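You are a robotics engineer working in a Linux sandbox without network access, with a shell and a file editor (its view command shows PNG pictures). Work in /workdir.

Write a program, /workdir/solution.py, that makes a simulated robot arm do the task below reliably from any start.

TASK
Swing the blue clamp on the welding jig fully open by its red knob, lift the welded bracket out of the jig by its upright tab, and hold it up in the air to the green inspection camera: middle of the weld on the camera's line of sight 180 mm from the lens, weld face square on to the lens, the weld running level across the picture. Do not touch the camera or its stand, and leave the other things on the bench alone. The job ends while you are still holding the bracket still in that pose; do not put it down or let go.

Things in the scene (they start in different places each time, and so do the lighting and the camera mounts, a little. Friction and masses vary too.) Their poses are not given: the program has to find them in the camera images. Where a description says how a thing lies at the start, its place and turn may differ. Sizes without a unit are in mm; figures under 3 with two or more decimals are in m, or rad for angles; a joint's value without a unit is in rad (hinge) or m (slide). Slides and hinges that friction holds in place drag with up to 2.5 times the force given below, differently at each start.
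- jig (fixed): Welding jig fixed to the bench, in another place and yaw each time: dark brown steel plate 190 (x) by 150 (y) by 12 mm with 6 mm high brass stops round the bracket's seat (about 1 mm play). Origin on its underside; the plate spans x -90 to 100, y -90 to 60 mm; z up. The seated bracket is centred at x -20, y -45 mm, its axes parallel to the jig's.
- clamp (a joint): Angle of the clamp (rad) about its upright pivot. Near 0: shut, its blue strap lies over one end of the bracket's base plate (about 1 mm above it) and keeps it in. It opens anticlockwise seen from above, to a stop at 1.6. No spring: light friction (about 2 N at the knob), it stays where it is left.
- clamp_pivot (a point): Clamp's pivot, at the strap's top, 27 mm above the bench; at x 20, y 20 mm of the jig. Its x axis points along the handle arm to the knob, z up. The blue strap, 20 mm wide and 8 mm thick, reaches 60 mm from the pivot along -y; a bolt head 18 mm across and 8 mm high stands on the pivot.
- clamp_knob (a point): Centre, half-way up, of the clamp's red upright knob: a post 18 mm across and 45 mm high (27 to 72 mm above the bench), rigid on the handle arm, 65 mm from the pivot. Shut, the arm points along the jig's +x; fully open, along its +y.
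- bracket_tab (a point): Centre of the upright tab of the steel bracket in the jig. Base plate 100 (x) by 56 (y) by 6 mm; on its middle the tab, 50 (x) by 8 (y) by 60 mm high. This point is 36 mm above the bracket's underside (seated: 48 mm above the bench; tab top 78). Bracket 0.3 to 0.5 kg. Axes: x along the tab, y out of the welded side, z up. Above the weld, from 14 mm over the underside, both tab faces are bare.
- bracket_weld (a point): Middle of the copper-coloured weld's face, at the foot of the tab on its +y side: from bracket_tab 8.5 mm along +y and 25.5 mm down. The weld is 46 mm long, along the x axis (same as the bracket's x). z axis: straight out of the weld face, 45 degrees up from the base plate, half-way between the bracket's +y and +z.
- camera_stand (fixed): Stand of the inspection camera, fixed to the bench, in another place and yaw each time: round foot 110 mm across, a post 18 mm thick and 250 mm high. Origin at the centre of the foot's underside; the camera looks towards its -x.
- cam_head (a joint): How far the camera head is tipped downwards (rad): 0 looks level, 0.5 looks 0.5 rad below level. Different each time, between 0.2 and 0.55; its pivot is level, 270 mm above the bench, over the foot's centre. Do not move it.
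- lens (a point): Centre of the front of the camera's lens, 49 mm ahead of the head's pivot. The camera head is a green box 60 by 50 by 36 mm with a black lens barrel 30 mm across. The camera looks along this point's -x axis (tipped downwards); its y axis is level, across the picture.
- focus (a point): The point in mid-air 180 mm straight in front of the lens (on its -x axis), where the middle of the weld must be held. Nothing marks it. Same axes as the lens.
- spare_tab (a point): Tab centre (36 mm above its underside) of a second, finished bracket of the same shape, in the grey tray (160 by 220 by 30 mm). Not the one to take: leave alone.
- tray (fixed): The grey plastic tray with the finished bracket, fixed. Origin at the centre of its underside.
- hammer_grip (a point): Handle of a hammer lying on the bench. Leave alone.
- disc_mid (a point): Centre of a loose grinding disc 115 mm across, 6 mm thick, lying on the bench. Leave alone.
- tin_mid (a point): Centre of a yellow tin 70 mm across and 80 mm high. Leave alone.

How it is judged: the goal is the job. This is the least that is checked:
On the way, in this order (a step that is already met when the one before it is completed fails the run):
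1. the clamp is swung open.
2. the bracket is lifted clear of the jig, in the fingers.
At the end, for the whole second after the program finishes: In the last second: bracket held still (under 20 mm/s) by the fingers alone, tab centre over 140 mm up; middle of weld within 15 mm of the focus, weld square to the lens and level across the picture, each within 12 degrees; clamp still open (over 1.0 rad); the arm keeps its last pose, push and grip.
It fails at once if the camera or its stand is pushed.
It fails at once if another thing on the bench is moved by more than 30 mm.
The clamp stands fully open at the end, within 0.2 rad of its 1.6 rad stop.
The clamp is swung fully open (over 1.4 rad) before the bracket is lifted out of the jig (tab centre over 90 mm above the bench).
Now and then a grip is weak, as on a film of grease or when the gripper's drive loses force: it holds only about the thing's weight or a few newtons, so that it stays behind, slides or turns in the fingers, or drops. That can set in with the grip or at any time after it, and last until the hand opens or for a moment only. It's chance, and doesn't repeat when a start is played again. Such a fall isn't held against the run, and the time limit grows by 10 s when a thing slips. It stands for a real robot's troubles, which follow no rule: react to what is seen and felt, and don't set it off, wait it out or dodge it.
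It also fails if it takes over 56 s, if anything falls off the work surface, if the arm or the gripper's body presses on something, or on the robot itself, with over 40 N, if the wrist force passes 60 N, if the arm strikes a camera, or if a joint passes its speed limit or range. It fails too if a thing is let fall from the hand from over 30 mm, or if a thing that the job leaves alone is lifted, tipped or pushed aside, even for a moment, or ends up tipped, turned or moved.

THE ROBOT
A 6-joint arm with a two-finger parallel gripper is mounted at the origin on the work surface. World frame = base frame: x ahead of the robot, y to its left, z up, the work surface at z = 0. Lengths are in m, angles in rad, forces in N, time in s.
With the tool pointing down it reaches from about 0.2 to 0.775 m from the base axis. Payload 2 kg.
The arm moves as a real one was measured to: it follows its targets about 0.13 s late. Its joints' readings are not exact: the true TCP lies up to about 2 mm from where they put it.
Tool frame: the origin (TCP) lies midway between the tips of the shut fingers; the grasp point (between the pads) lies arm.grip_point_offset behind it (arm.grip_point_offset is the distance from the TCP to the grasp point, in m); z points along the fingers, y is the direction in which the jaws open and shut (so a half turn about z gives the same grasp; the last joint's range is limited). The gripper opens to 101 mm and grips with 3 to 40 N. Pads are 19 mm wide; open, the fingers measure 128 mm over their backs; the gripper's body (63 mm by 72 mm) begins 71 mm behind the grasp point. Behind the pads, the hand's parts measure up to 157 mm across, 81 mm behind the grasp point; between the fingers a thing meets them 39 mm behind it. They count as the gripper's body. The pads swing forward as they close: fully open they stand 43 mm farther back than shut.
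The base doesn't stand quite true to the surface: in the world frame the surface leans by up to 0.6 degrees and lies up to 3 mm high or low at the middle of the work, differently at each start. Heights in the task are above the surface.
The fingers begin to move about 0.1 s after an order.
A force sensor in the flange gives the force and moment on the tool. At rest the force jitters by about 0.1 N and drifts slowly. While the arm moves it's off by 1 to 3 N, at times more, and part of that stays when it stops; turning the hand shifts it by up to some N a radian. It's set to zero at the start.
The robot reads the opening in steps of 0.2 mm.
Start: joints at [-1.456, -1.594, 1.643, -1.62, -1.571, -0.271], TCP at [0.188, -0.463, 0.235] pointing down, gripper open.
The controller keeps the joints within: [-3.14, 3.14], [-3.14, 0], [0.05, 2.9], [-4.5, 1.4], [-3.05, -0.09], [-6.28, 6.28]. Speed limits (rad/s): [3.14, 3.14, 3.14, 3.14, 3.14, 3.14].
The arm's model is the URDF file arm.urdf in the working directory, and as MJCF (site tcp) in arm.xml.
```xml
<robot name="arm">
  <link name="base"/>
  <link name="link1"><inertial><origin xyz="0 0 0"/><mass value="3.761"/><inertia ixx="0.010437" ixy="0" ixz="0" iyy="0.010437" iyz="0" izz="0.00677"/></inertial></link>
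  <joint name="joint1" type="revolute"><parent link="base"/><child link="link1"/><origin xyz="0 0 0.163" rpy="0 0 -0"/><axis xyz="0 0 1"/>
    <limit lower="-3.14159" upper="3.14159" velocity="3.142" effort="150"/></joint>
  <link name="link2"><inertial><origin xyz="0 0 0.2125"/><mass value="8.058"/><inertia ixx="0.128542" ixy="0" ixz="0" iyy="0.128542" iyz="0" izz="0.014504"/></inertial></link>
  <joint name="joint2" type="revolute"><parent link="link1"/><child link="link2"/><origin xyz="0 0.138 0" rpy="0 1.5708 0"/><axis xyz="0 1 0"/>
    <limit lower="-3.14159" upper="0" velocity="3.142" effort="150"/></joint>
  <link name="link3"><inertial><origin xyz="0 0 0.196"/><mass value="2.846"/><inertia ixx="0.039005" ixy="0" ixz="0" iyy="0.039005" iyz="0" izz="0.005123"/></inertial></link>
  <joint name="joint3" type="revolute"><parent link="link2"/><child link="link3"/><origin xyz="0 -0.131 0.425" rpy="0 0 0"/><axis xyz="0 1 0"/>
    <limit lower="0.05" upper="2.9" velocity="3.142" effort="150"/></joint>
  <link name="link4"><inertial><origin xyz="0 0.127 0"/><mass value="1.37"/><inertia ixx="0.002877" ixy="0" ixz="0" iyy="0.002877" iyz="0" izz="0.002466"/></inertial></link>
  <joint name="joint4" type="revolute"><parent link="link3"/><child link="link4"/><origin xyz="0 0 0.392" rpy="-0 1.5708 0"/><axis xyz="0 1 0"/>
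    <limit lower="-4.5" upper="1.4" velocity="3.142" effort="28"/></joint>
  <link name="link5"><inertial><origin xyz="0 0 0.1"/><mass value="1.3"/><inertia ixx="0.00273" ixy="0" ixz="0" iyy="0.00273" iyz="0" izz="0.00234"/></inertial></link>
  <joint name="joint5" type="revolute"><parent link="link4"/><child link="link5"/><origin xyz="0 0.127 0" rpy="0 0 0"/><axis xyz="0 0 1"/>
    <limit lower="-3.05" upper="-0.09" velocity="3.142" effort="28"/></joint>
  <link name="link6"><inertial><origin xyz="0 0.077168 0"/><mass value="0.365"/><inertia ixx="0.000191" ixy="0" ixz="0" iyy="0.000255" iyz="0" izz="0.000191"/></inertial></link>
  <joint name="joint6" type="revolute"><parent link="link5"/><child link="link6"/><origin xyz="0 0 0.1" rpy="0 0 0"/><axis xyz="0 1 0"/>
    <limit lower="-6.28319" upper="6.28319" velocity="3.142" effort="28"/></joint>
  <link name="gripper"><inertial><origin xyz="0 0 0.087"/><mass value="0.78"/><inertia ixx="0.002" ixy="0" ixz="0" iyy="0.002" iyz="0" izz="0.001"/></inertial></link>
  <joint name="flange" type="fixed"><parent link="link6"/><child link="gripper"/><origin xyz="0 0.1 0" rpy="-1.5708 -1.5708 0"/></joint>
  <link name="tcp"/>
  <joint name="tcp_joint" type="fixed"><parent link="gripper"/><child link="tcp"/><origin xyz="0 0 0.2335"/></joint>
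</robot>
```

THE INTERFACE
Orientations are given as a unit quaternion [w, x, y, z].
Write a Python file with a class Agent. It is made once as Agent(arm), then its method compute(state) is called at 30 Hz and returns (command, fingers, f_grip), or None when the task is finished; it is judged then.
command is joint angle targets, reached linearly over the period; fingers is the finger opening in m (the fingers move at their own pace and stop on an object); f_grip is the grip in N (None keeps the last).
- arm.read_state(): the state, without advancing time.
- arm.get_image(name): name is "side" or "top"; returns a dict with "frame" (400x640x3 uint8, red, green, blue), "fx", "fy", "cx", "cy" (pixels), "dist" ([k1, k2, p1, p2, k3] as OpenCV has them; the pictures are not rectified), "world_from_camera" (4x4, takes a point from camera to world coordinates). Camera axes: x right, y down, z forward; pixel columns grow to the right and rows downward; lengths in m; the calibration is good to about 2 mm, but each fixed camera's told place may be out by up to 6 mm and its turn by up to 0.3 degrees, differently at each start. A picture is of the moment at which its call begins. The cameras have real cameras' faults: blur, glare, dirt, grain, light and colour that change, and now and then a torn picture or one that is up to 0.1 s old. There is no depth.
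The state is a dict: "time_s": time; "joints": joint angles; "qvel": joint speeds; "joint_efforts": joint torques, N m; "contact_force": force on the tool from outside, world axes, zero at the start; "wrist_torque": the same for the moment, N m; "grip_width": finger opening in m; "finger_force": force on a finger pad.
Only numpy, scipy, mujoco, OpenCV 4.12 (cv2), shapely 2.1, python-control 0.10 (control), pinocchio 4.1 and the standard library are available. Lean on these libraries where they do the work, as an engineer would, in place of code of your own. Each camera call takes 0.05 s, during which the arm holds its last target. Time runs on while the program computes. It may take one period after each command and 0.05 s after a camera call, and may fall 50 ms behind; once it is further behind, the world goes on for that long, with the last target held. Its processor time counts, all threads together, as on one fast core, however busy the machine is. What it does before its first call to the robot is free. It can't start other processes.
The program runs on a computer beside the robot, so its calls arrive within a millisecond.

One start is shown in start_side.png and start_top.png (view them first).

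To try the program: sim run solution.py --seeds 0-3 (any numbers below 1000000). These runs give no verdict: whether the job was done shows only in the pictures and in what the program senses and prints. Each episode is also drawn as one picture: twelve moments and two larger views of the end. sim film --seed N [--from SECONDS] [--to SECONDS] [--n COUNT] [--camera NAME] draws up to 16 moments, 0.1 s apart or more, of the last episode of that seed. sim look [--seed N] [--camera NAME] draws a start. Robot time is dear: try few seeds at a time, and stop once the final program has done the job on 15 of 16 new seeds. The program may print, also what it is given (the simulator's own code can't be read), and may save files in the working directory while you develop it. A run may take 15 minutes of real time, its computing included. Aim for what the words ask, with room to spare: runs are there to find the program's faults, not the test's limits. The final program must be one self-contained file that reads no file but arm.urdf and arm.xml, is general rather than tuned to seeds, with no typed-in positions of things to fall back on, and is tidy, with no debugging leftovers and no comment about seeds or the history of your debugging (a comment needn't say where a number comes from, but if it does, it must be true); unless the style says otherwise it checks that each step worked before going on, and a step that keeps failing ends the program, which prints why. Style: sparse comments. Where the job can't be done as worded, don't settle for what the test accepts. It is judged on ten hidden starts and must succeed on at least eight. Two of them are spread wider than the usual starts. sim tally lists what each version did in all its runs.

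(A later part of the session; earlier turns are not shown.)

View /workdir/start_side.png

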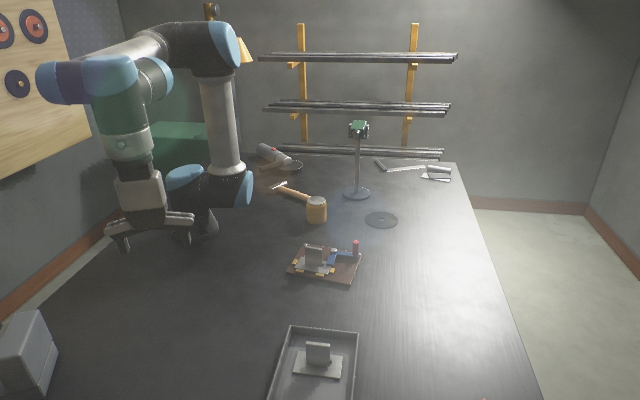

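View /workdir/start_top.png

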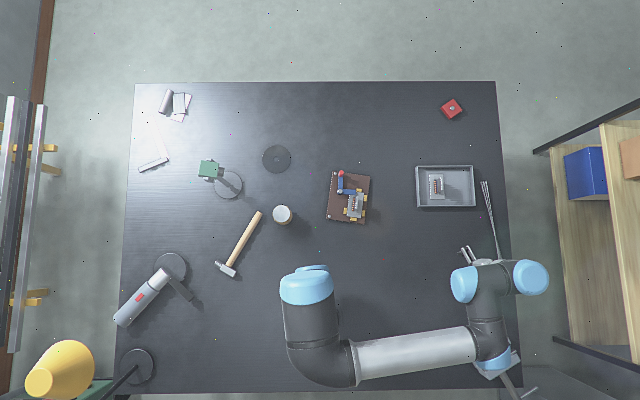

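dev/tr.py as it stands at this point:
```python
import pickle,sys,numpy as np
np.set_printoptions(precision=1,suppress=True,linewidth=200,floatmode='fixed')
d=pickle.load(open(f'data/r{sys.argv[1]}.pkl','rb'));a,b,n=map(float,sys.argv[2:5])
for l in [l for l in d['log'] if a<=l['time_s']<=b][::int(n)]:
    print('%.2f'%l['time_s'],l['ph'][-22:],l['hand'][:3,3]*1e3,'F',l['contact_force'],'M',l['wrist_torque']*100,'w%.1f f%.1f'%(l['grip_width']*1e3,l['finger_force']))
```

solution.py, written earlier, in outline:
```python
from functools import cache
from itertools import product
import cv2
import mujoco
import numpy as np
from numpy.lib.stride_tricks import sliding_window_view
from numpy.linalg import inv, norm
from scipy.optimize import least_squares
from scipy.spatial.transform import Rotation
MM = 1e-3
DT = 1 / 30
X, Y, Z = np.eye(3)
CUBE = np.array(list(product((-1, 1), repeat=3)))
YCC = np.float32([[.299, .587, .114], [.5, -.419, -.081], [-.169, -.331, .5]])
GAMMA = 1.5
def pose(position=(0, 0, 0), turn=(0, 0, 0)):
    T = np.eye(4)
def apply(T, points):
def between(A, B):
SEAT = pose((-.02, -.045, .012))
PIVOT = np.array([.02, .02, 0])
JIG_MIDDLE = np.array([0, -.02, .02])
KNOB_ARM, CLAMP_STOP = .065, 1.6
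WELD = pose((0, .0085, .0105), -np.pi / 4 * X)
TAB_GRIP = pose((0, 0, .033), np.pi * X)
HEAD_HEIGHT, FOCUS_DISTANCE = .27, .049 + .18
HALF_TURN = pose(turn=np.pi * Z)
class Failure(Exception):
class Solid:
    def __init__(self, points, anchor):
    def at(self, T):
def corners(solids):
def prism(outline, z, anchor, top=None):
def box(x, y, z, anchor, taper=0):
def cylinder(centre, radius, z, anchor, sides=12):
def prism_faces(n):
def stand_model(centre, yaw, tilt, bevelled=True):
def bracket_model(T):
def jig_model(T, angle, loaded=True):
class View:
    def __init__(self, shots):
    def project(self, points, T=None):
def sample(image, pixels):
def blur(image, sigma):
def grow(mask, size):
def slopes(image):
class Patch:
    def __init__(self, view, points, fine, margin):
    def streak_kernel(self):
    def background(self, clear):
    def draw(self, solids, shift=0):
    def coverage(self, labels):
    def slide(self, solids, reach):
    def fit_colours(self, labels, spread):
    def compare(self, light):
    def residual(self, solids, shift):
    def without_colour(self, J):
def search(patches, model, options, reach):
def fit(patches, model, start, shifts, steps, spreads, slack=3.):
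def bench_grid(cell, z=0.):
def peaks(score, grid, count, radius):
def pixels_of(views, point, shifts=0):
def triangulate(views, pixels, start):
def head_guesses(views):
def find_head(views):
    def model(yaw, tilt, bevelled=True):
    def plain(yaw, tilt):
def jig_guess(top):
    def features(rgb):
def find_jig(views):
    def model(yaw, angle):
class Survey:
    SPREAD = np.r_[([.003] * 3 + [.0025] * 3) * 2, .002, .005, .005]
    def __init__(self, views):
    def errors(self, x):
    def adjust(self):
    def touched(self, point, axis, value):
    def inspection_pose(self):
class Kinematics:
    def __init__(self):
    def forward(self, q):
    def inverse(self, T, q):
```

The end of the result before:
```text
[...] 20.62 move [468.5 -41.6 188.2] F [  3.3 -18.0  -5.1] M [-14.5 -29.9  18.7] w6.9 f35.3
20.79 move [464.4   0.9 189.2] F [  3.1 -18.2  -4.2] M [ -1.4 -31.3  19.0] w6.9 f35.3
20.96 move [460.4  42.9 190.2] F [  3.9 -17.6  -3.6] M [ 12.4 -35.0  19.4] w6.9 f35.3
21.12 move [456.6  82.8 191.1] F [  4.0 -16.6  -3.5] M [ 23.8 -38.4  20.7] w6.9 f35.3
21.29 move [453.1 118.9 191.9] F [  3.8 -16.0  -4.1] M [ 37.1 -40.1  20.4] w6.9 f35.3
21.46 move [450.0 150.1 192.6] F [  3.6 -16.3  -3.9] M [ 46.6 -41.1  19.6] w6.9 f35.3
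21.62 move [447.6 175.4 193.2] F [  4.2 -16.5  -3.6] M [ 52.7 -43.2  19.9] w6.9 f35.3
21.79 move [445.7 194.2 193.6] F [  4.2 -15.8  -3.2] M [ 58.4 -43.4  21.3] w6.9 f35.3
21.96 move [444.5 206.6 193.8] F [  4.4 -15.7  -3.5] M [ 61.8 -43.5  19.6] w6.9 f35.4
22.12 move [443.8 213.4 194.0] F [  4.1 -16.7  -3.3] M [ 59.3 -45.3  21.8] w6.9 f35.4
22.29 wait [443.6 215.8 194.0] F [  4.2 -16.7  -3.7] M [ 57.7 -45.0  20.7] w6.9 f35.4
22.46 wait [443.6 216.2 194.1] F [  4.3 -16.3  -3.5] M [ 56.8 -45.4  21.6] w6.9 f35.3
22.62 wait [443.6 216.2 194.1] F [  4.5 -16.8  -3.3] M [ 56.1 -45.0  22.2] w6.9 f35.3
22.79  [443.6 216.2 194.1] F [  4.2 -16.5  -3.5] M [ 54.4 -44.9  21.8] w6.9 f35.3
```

View /workdir/pics/film_26_0.png

```bash
cd /workdir; cat > dev/lk.py <<'E'
import os;os.environ['OPENBLAS_NUM_THREADS']='1'
import sys,pickle,time;sys.path.insert(0,'/workdir')
from solution import *
np.set_printoptions(precision=3,suppress=True,linewidth=200)
def load(i): return pickle.load(open(f'data/r{i}.pkl','rb'))
def views(l):
    V=[View(l['shots'][k::2]) for k in (0,1)]
    for v,T in zip(V,l['mounts']): v.T=T
    return V
def crop(v,c,solids=(),h=35,k=7,sh=0):
    u,w=np.clip(np.rint(v.project(c)).astype(int),h,(640-h,400-h))
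    im=cv2.resize((v.image[w-h:w+h,u-h:u+h,::-1]**.8*255).astype('u1'),None,fx=k,fy=k,interpolation=cv2.INTER_CUBIC)
    for s in solids:
        p=np.int32((v.project(s.points)+sh-(u-h,w-h)+.5)*k)
        cv2.polylines(im,[cv2.convexHull(p)],True,(0,0,255))
    return im
if __name__=='__main__':
    rows=[]
    for i in sys.argv[1:]:
        r=[]
        for l in load(i)['looks'][-2:]:
            B=l['hand']@l['held']; r+=[crop(v,l['hand'][:3,3],bracket_model(B)[:2]) for v in views(l)]
        rows.append(np.hstack(r))
    cv2.imwrite('pics/a.png',np.vstack(rows))
E
python3 dev/lk.py 0 1; python3 dev/tr.py 1 6.5 17 6
```

View /workdir/pics/a.png

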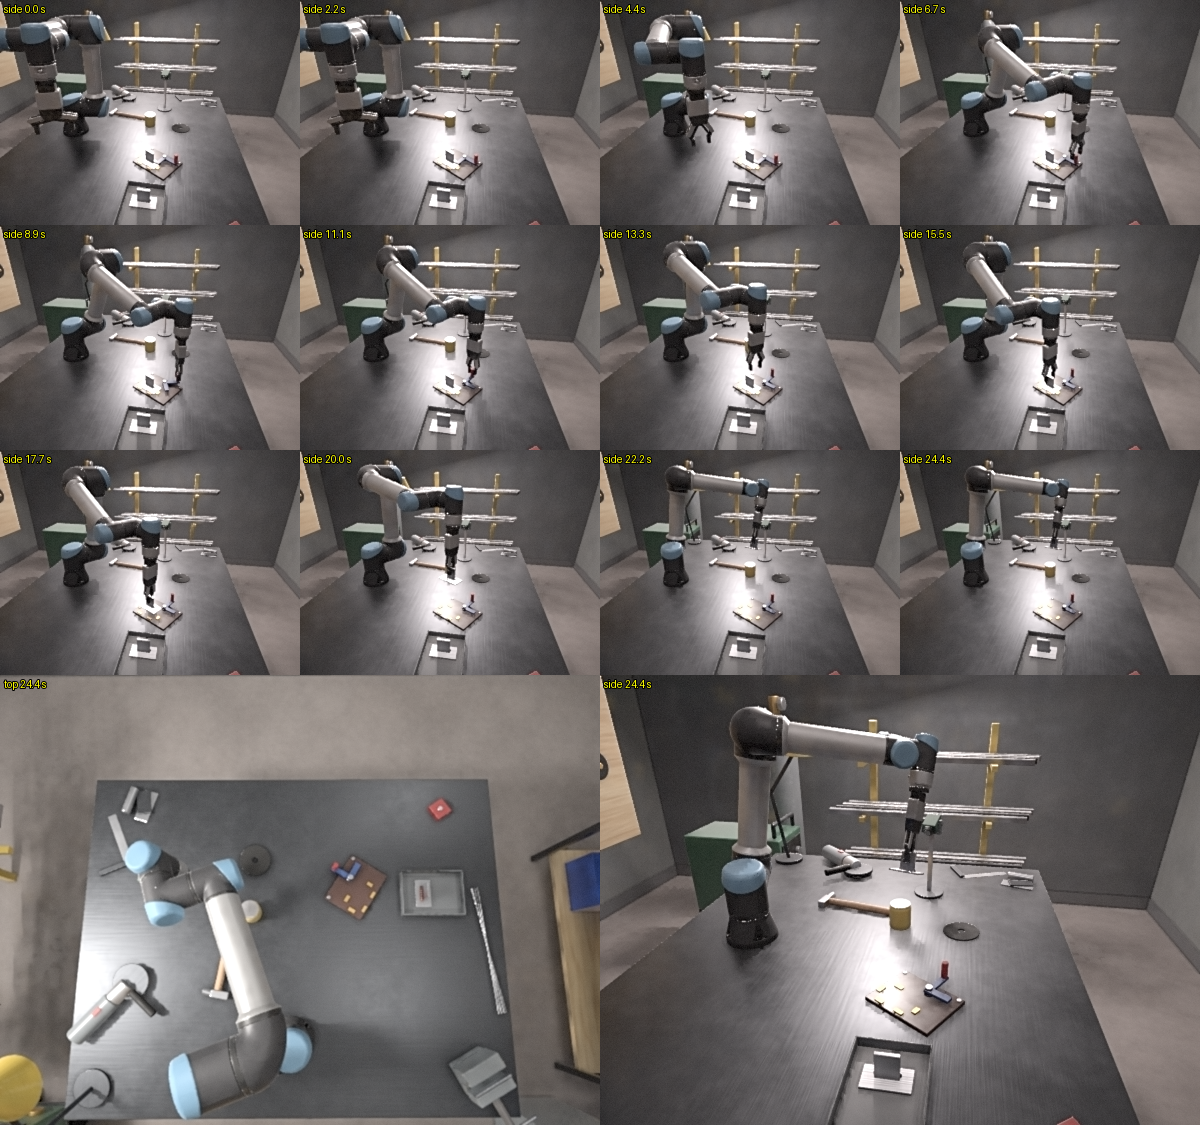

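```text
6.53 ing_clamp/descend/move [613.8  65.4  86.2] F [1.9 8.3 0.5] M [ 5.9 -2.4 14.6] w46.0 f0.0
6.72 ing_clamp/descend/move [613.7  65.4  68.6] F [1.4 8.1 0.7] M [ 5.5 -0.5 13.7] w46.0 f0.0
6.92 ing_clamp/descend/move [613.6  65.4  51.9] F [ 1.3  9.1 -0.1] M [ 4.3 -3.4 15.8] w46.0 f0.0
7.12 swing_clamp/pinch/wait [613.6  65.4  43.9] F [1.4 8.9 0.5] M [ 4.6 -1.4 14.8] w46.0 f0.0
7.33 swing_clamp/pinch/wait [613.6  65.4  42.8] F [1.5 8.6 0.3] M [ 5.1 -1.3 14.3] w46.0 f0.0
7.53 swing_clamp/pinch [613.7  65.4  42.8] F [1.3 8.8 0.0] M [ 4.7 -1.2 15.0] w46.0 f0.0
7.72 swing_clamp/pinch [613.8  65.2  42.9] F [3.2 3.7 3.5] M [-127.3  -49.3   14.1] w22.0 f1.6
7.92 swing_clamp/pinch [614.1  64.7  43.2] F [0.7 7.6 4.9] M [-35.0  14.7  14.9] w17.5 f11.6
8.12 swing_clamp [614.1  64.9  43.3] F [2.5 5.4 4.1] M [-100.5  -23.9   12.3] w17.5 f11.5
8.32 swing_clamp [612.4  68.7  43.2] F [0.2 4.5 5.0] M [-145.0   29.4   12.0] w17.5 f11.7
8.53 swing_clamp [606.8  77.8  43.2] F [-3.8  1.9  6.0] M [-245.5  133.9   14.2] w17.5 f11.8
8.72 swing_clamp [598.4  87.1  43.2] F [-3.3  1.3  5.6] M [-284.8  103.7   13.5] w17.5 f11.8
8.93 swing_clamp [588.2  94.6  43.3] F [-3.2  2.3  4.7] M [-271.1   39.4   12.8] w17.5 f11.7
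9.12 swing_clamp [576.9  99.9  43.4] F [-3.1  3.0  5.3] M [-261.0    4.8    8.0] w17.5 f11.7
9.32 swing_clamp [565.0 102.8  43.4] F [-3.7  2.7  5.6] M [-268.2   -5.9   -0.3] w17.5 f11.8
9.53 swing_clamp [555.0 103.5  43.5] F [-3.6  2.6  4.7] M [-261.1  -42.6    1.0] w17.5 f11.7
9.72 swing_clamp [549.3 103.2  43.5] F [-2.6  3.9  4.9] M [-208.8  -66.5    1.3] w17.5 f11.7
9.93 swing_clamp [546.3 102.8  43.6] F [-3.6  4.7  5.6] M [-195.8  -65.7    1.0] w17.5 f11.8
10.12 swing_clamp [544.5 102.5  43.6] F [-3.1  4.8  6.2] M [-191.7  -73.3    1.0] w17.5 f11.8
10.32 swing_clamp [542.8 102.2  43.6] F [-3.3  4.3  6.2] M [-195.9  -68.2   -1.1] w17.5 f11.8
10.53 swing_clamp [541.2 101.8  43.6] F [-3.6  4.4  5.9] M [-196.3  -75.3   -2.7] w17.5 f11.8
10.72 swing_clamp [539.5 101.4  43.6] F [-3.3  4.0  5.4] M [-200.7  -83.5   -2.4] w17.5 f11.8
10.93 swing_clamp [537.9 101.0  43.6] F [-3.0  4.1  5.7] M [-200.4  -90.8   -2.5] w17.5 f11.8
11.12 swing_clamp/wait [536.8 100.7  43.7] F [ 5.3  6.8 -1.3] M [-119.5 -359.5   -6.4] w17.5 f11.4
11.32 swing_clamp/wait [536.7 100.8  43.6] F [-6.5 10.3  0.0] M [ 5.3  3.1 10.3] w33.1 f0.0
11.53 swing_clamp/move [536.9 100.7  43.7] F [-6.9 10.6 -0.3] M [ 7.2  2.2 12.1] w46.0 f0.0
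11.72 swing_clamp/move [536.6 100.7  50.2] F [-7.2 10.1 -1.1] M [ 5.6  3.6 10.4] w46.0 f0.0
11.93 swing_clamp/move [537.1 100.7  83.5] F [-6.7 10.5  1.0] M [ 5.7  3.3 10.9] w46.0 f0.0
12.12 move [537.2 100.7 102.5] F [-6.5 10.5  0.0] M [ 5.6  3.6 12.7] w46.0 f0.0
12.32 move [536.9  99.0 103.7] F [-6.7 10.7 -0.1] M [ 9.4  1.8 10.4] w36.0 f0.0
12.53 move [536.5  89.8 103.7] F [-7.9 10.6  0.6] M [10.9  4.0 11.0] w36.0 f0.0
12.72 move [535.8  71.1 103.7] F [-9.1  8.9  0.6] M [7.9 4.2 8.8] w36.0 f0.0
12.93 move [534.9  45.1 103.7] F [-8.8  7.7  1.1] M [4.8 3.6 4.8] w36.0 f0.0
13.12 move [533.8  17.1 103.6] F [-9.6  6.4  0.8] M [1.0 3.7 1.0] w36.0 f0.0
13.32 move [532.9  -6.9 103.6] F [-9.2  4.1 -0.3] M [-2.7  4.3 -1.4] w36.0 f0.0
13.53 move [532.3 -22.3 103.6] F [-9.3  2.4 -0.7] M [-3.5  4.8 -1.3] w36.0 f0.0
13.72 wait [532.1 -28.4 103.6] F [-9.3  2.4 -0.3] M [ 0.1  3.3 -4.0] w36.0 f0.0
13.93 descend/wait [532.0 -29.1 103.6] F [-9.1  2.7 -0.4] M [ 1.4  2.1 -3.3] w36.0 f0.0
14.43 descend/wait [532.0 -29.1 103.6] F [-8.8  2.4 -0.4] M [ 2.9  3.0 -4.6] w36.0 f0.0
14.62 descend/move [532.0 -29.1 103.5] F [-9.1  2.5 -0.3] M [ 2.3  2.8 -3.7] w36.0 f0.0
14.82 descend/move [532.1 -29.1 100.0] F [-9.0  1.8  0.7] M [ 0.9  4.6 -2.3] w36.0 f0.0
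15.03 descend/move [532.1 -29.2  87.4] F [-9.0  1.2  0.4] M [ 1.6  3.7 -3.0] w36.0 f0.0
15.22 descend/move [532.1 -29.1  68.7] F [-9.2  2.0 -0.2] M [ 1.6  3.2 -3.1] w36.0 f0.0
15.43 descend/move [532.0 -29.1  52.3] F [-8.9  1.5  0.6] M [ 1.8  5.0 -3.5] w36.0 f0.0
15.62 pinch/wait [531.9 -29.1  44.6] F [-9.2  1.8 -0.3] M [ 1.0  3.9 -1.7] w36.0 f0.0
15.82 pinch/wait [532.0 -29.1  43.6] F [-9.4  2.3 -0.0] M [ 0.3  4.5 -2.4] w36.0 f0.0
16.02 pinch [532.0 -29.1  43.6] F [-9.5  2.1  0.3] M [ 0.4  4.3 -3.0] w36.0 f0.0
16.23 pinch [532.4 -29.6  43.9] F [-6.2 -5.7  8.1] M [-259.0 -112.6    6.8] w12.2 f4.2
16.43 pinch [533.1 -31.1  44.4] F [-6.0 -3.9  3.9] M [-192.6  -94.4    9.6] w8.4 f7.3
16.62 pinch [533.2 -31.8  44.2] F [-9.1  1.5  6.7] M [-23.6  -2.7   5.6] w8.4 f6.2
16.82 wait [533.5 -32.3  44.4] F [-8.8  0.2  9.1] M [-51.2 -17.7   3.0] w6.9 f36.5
```

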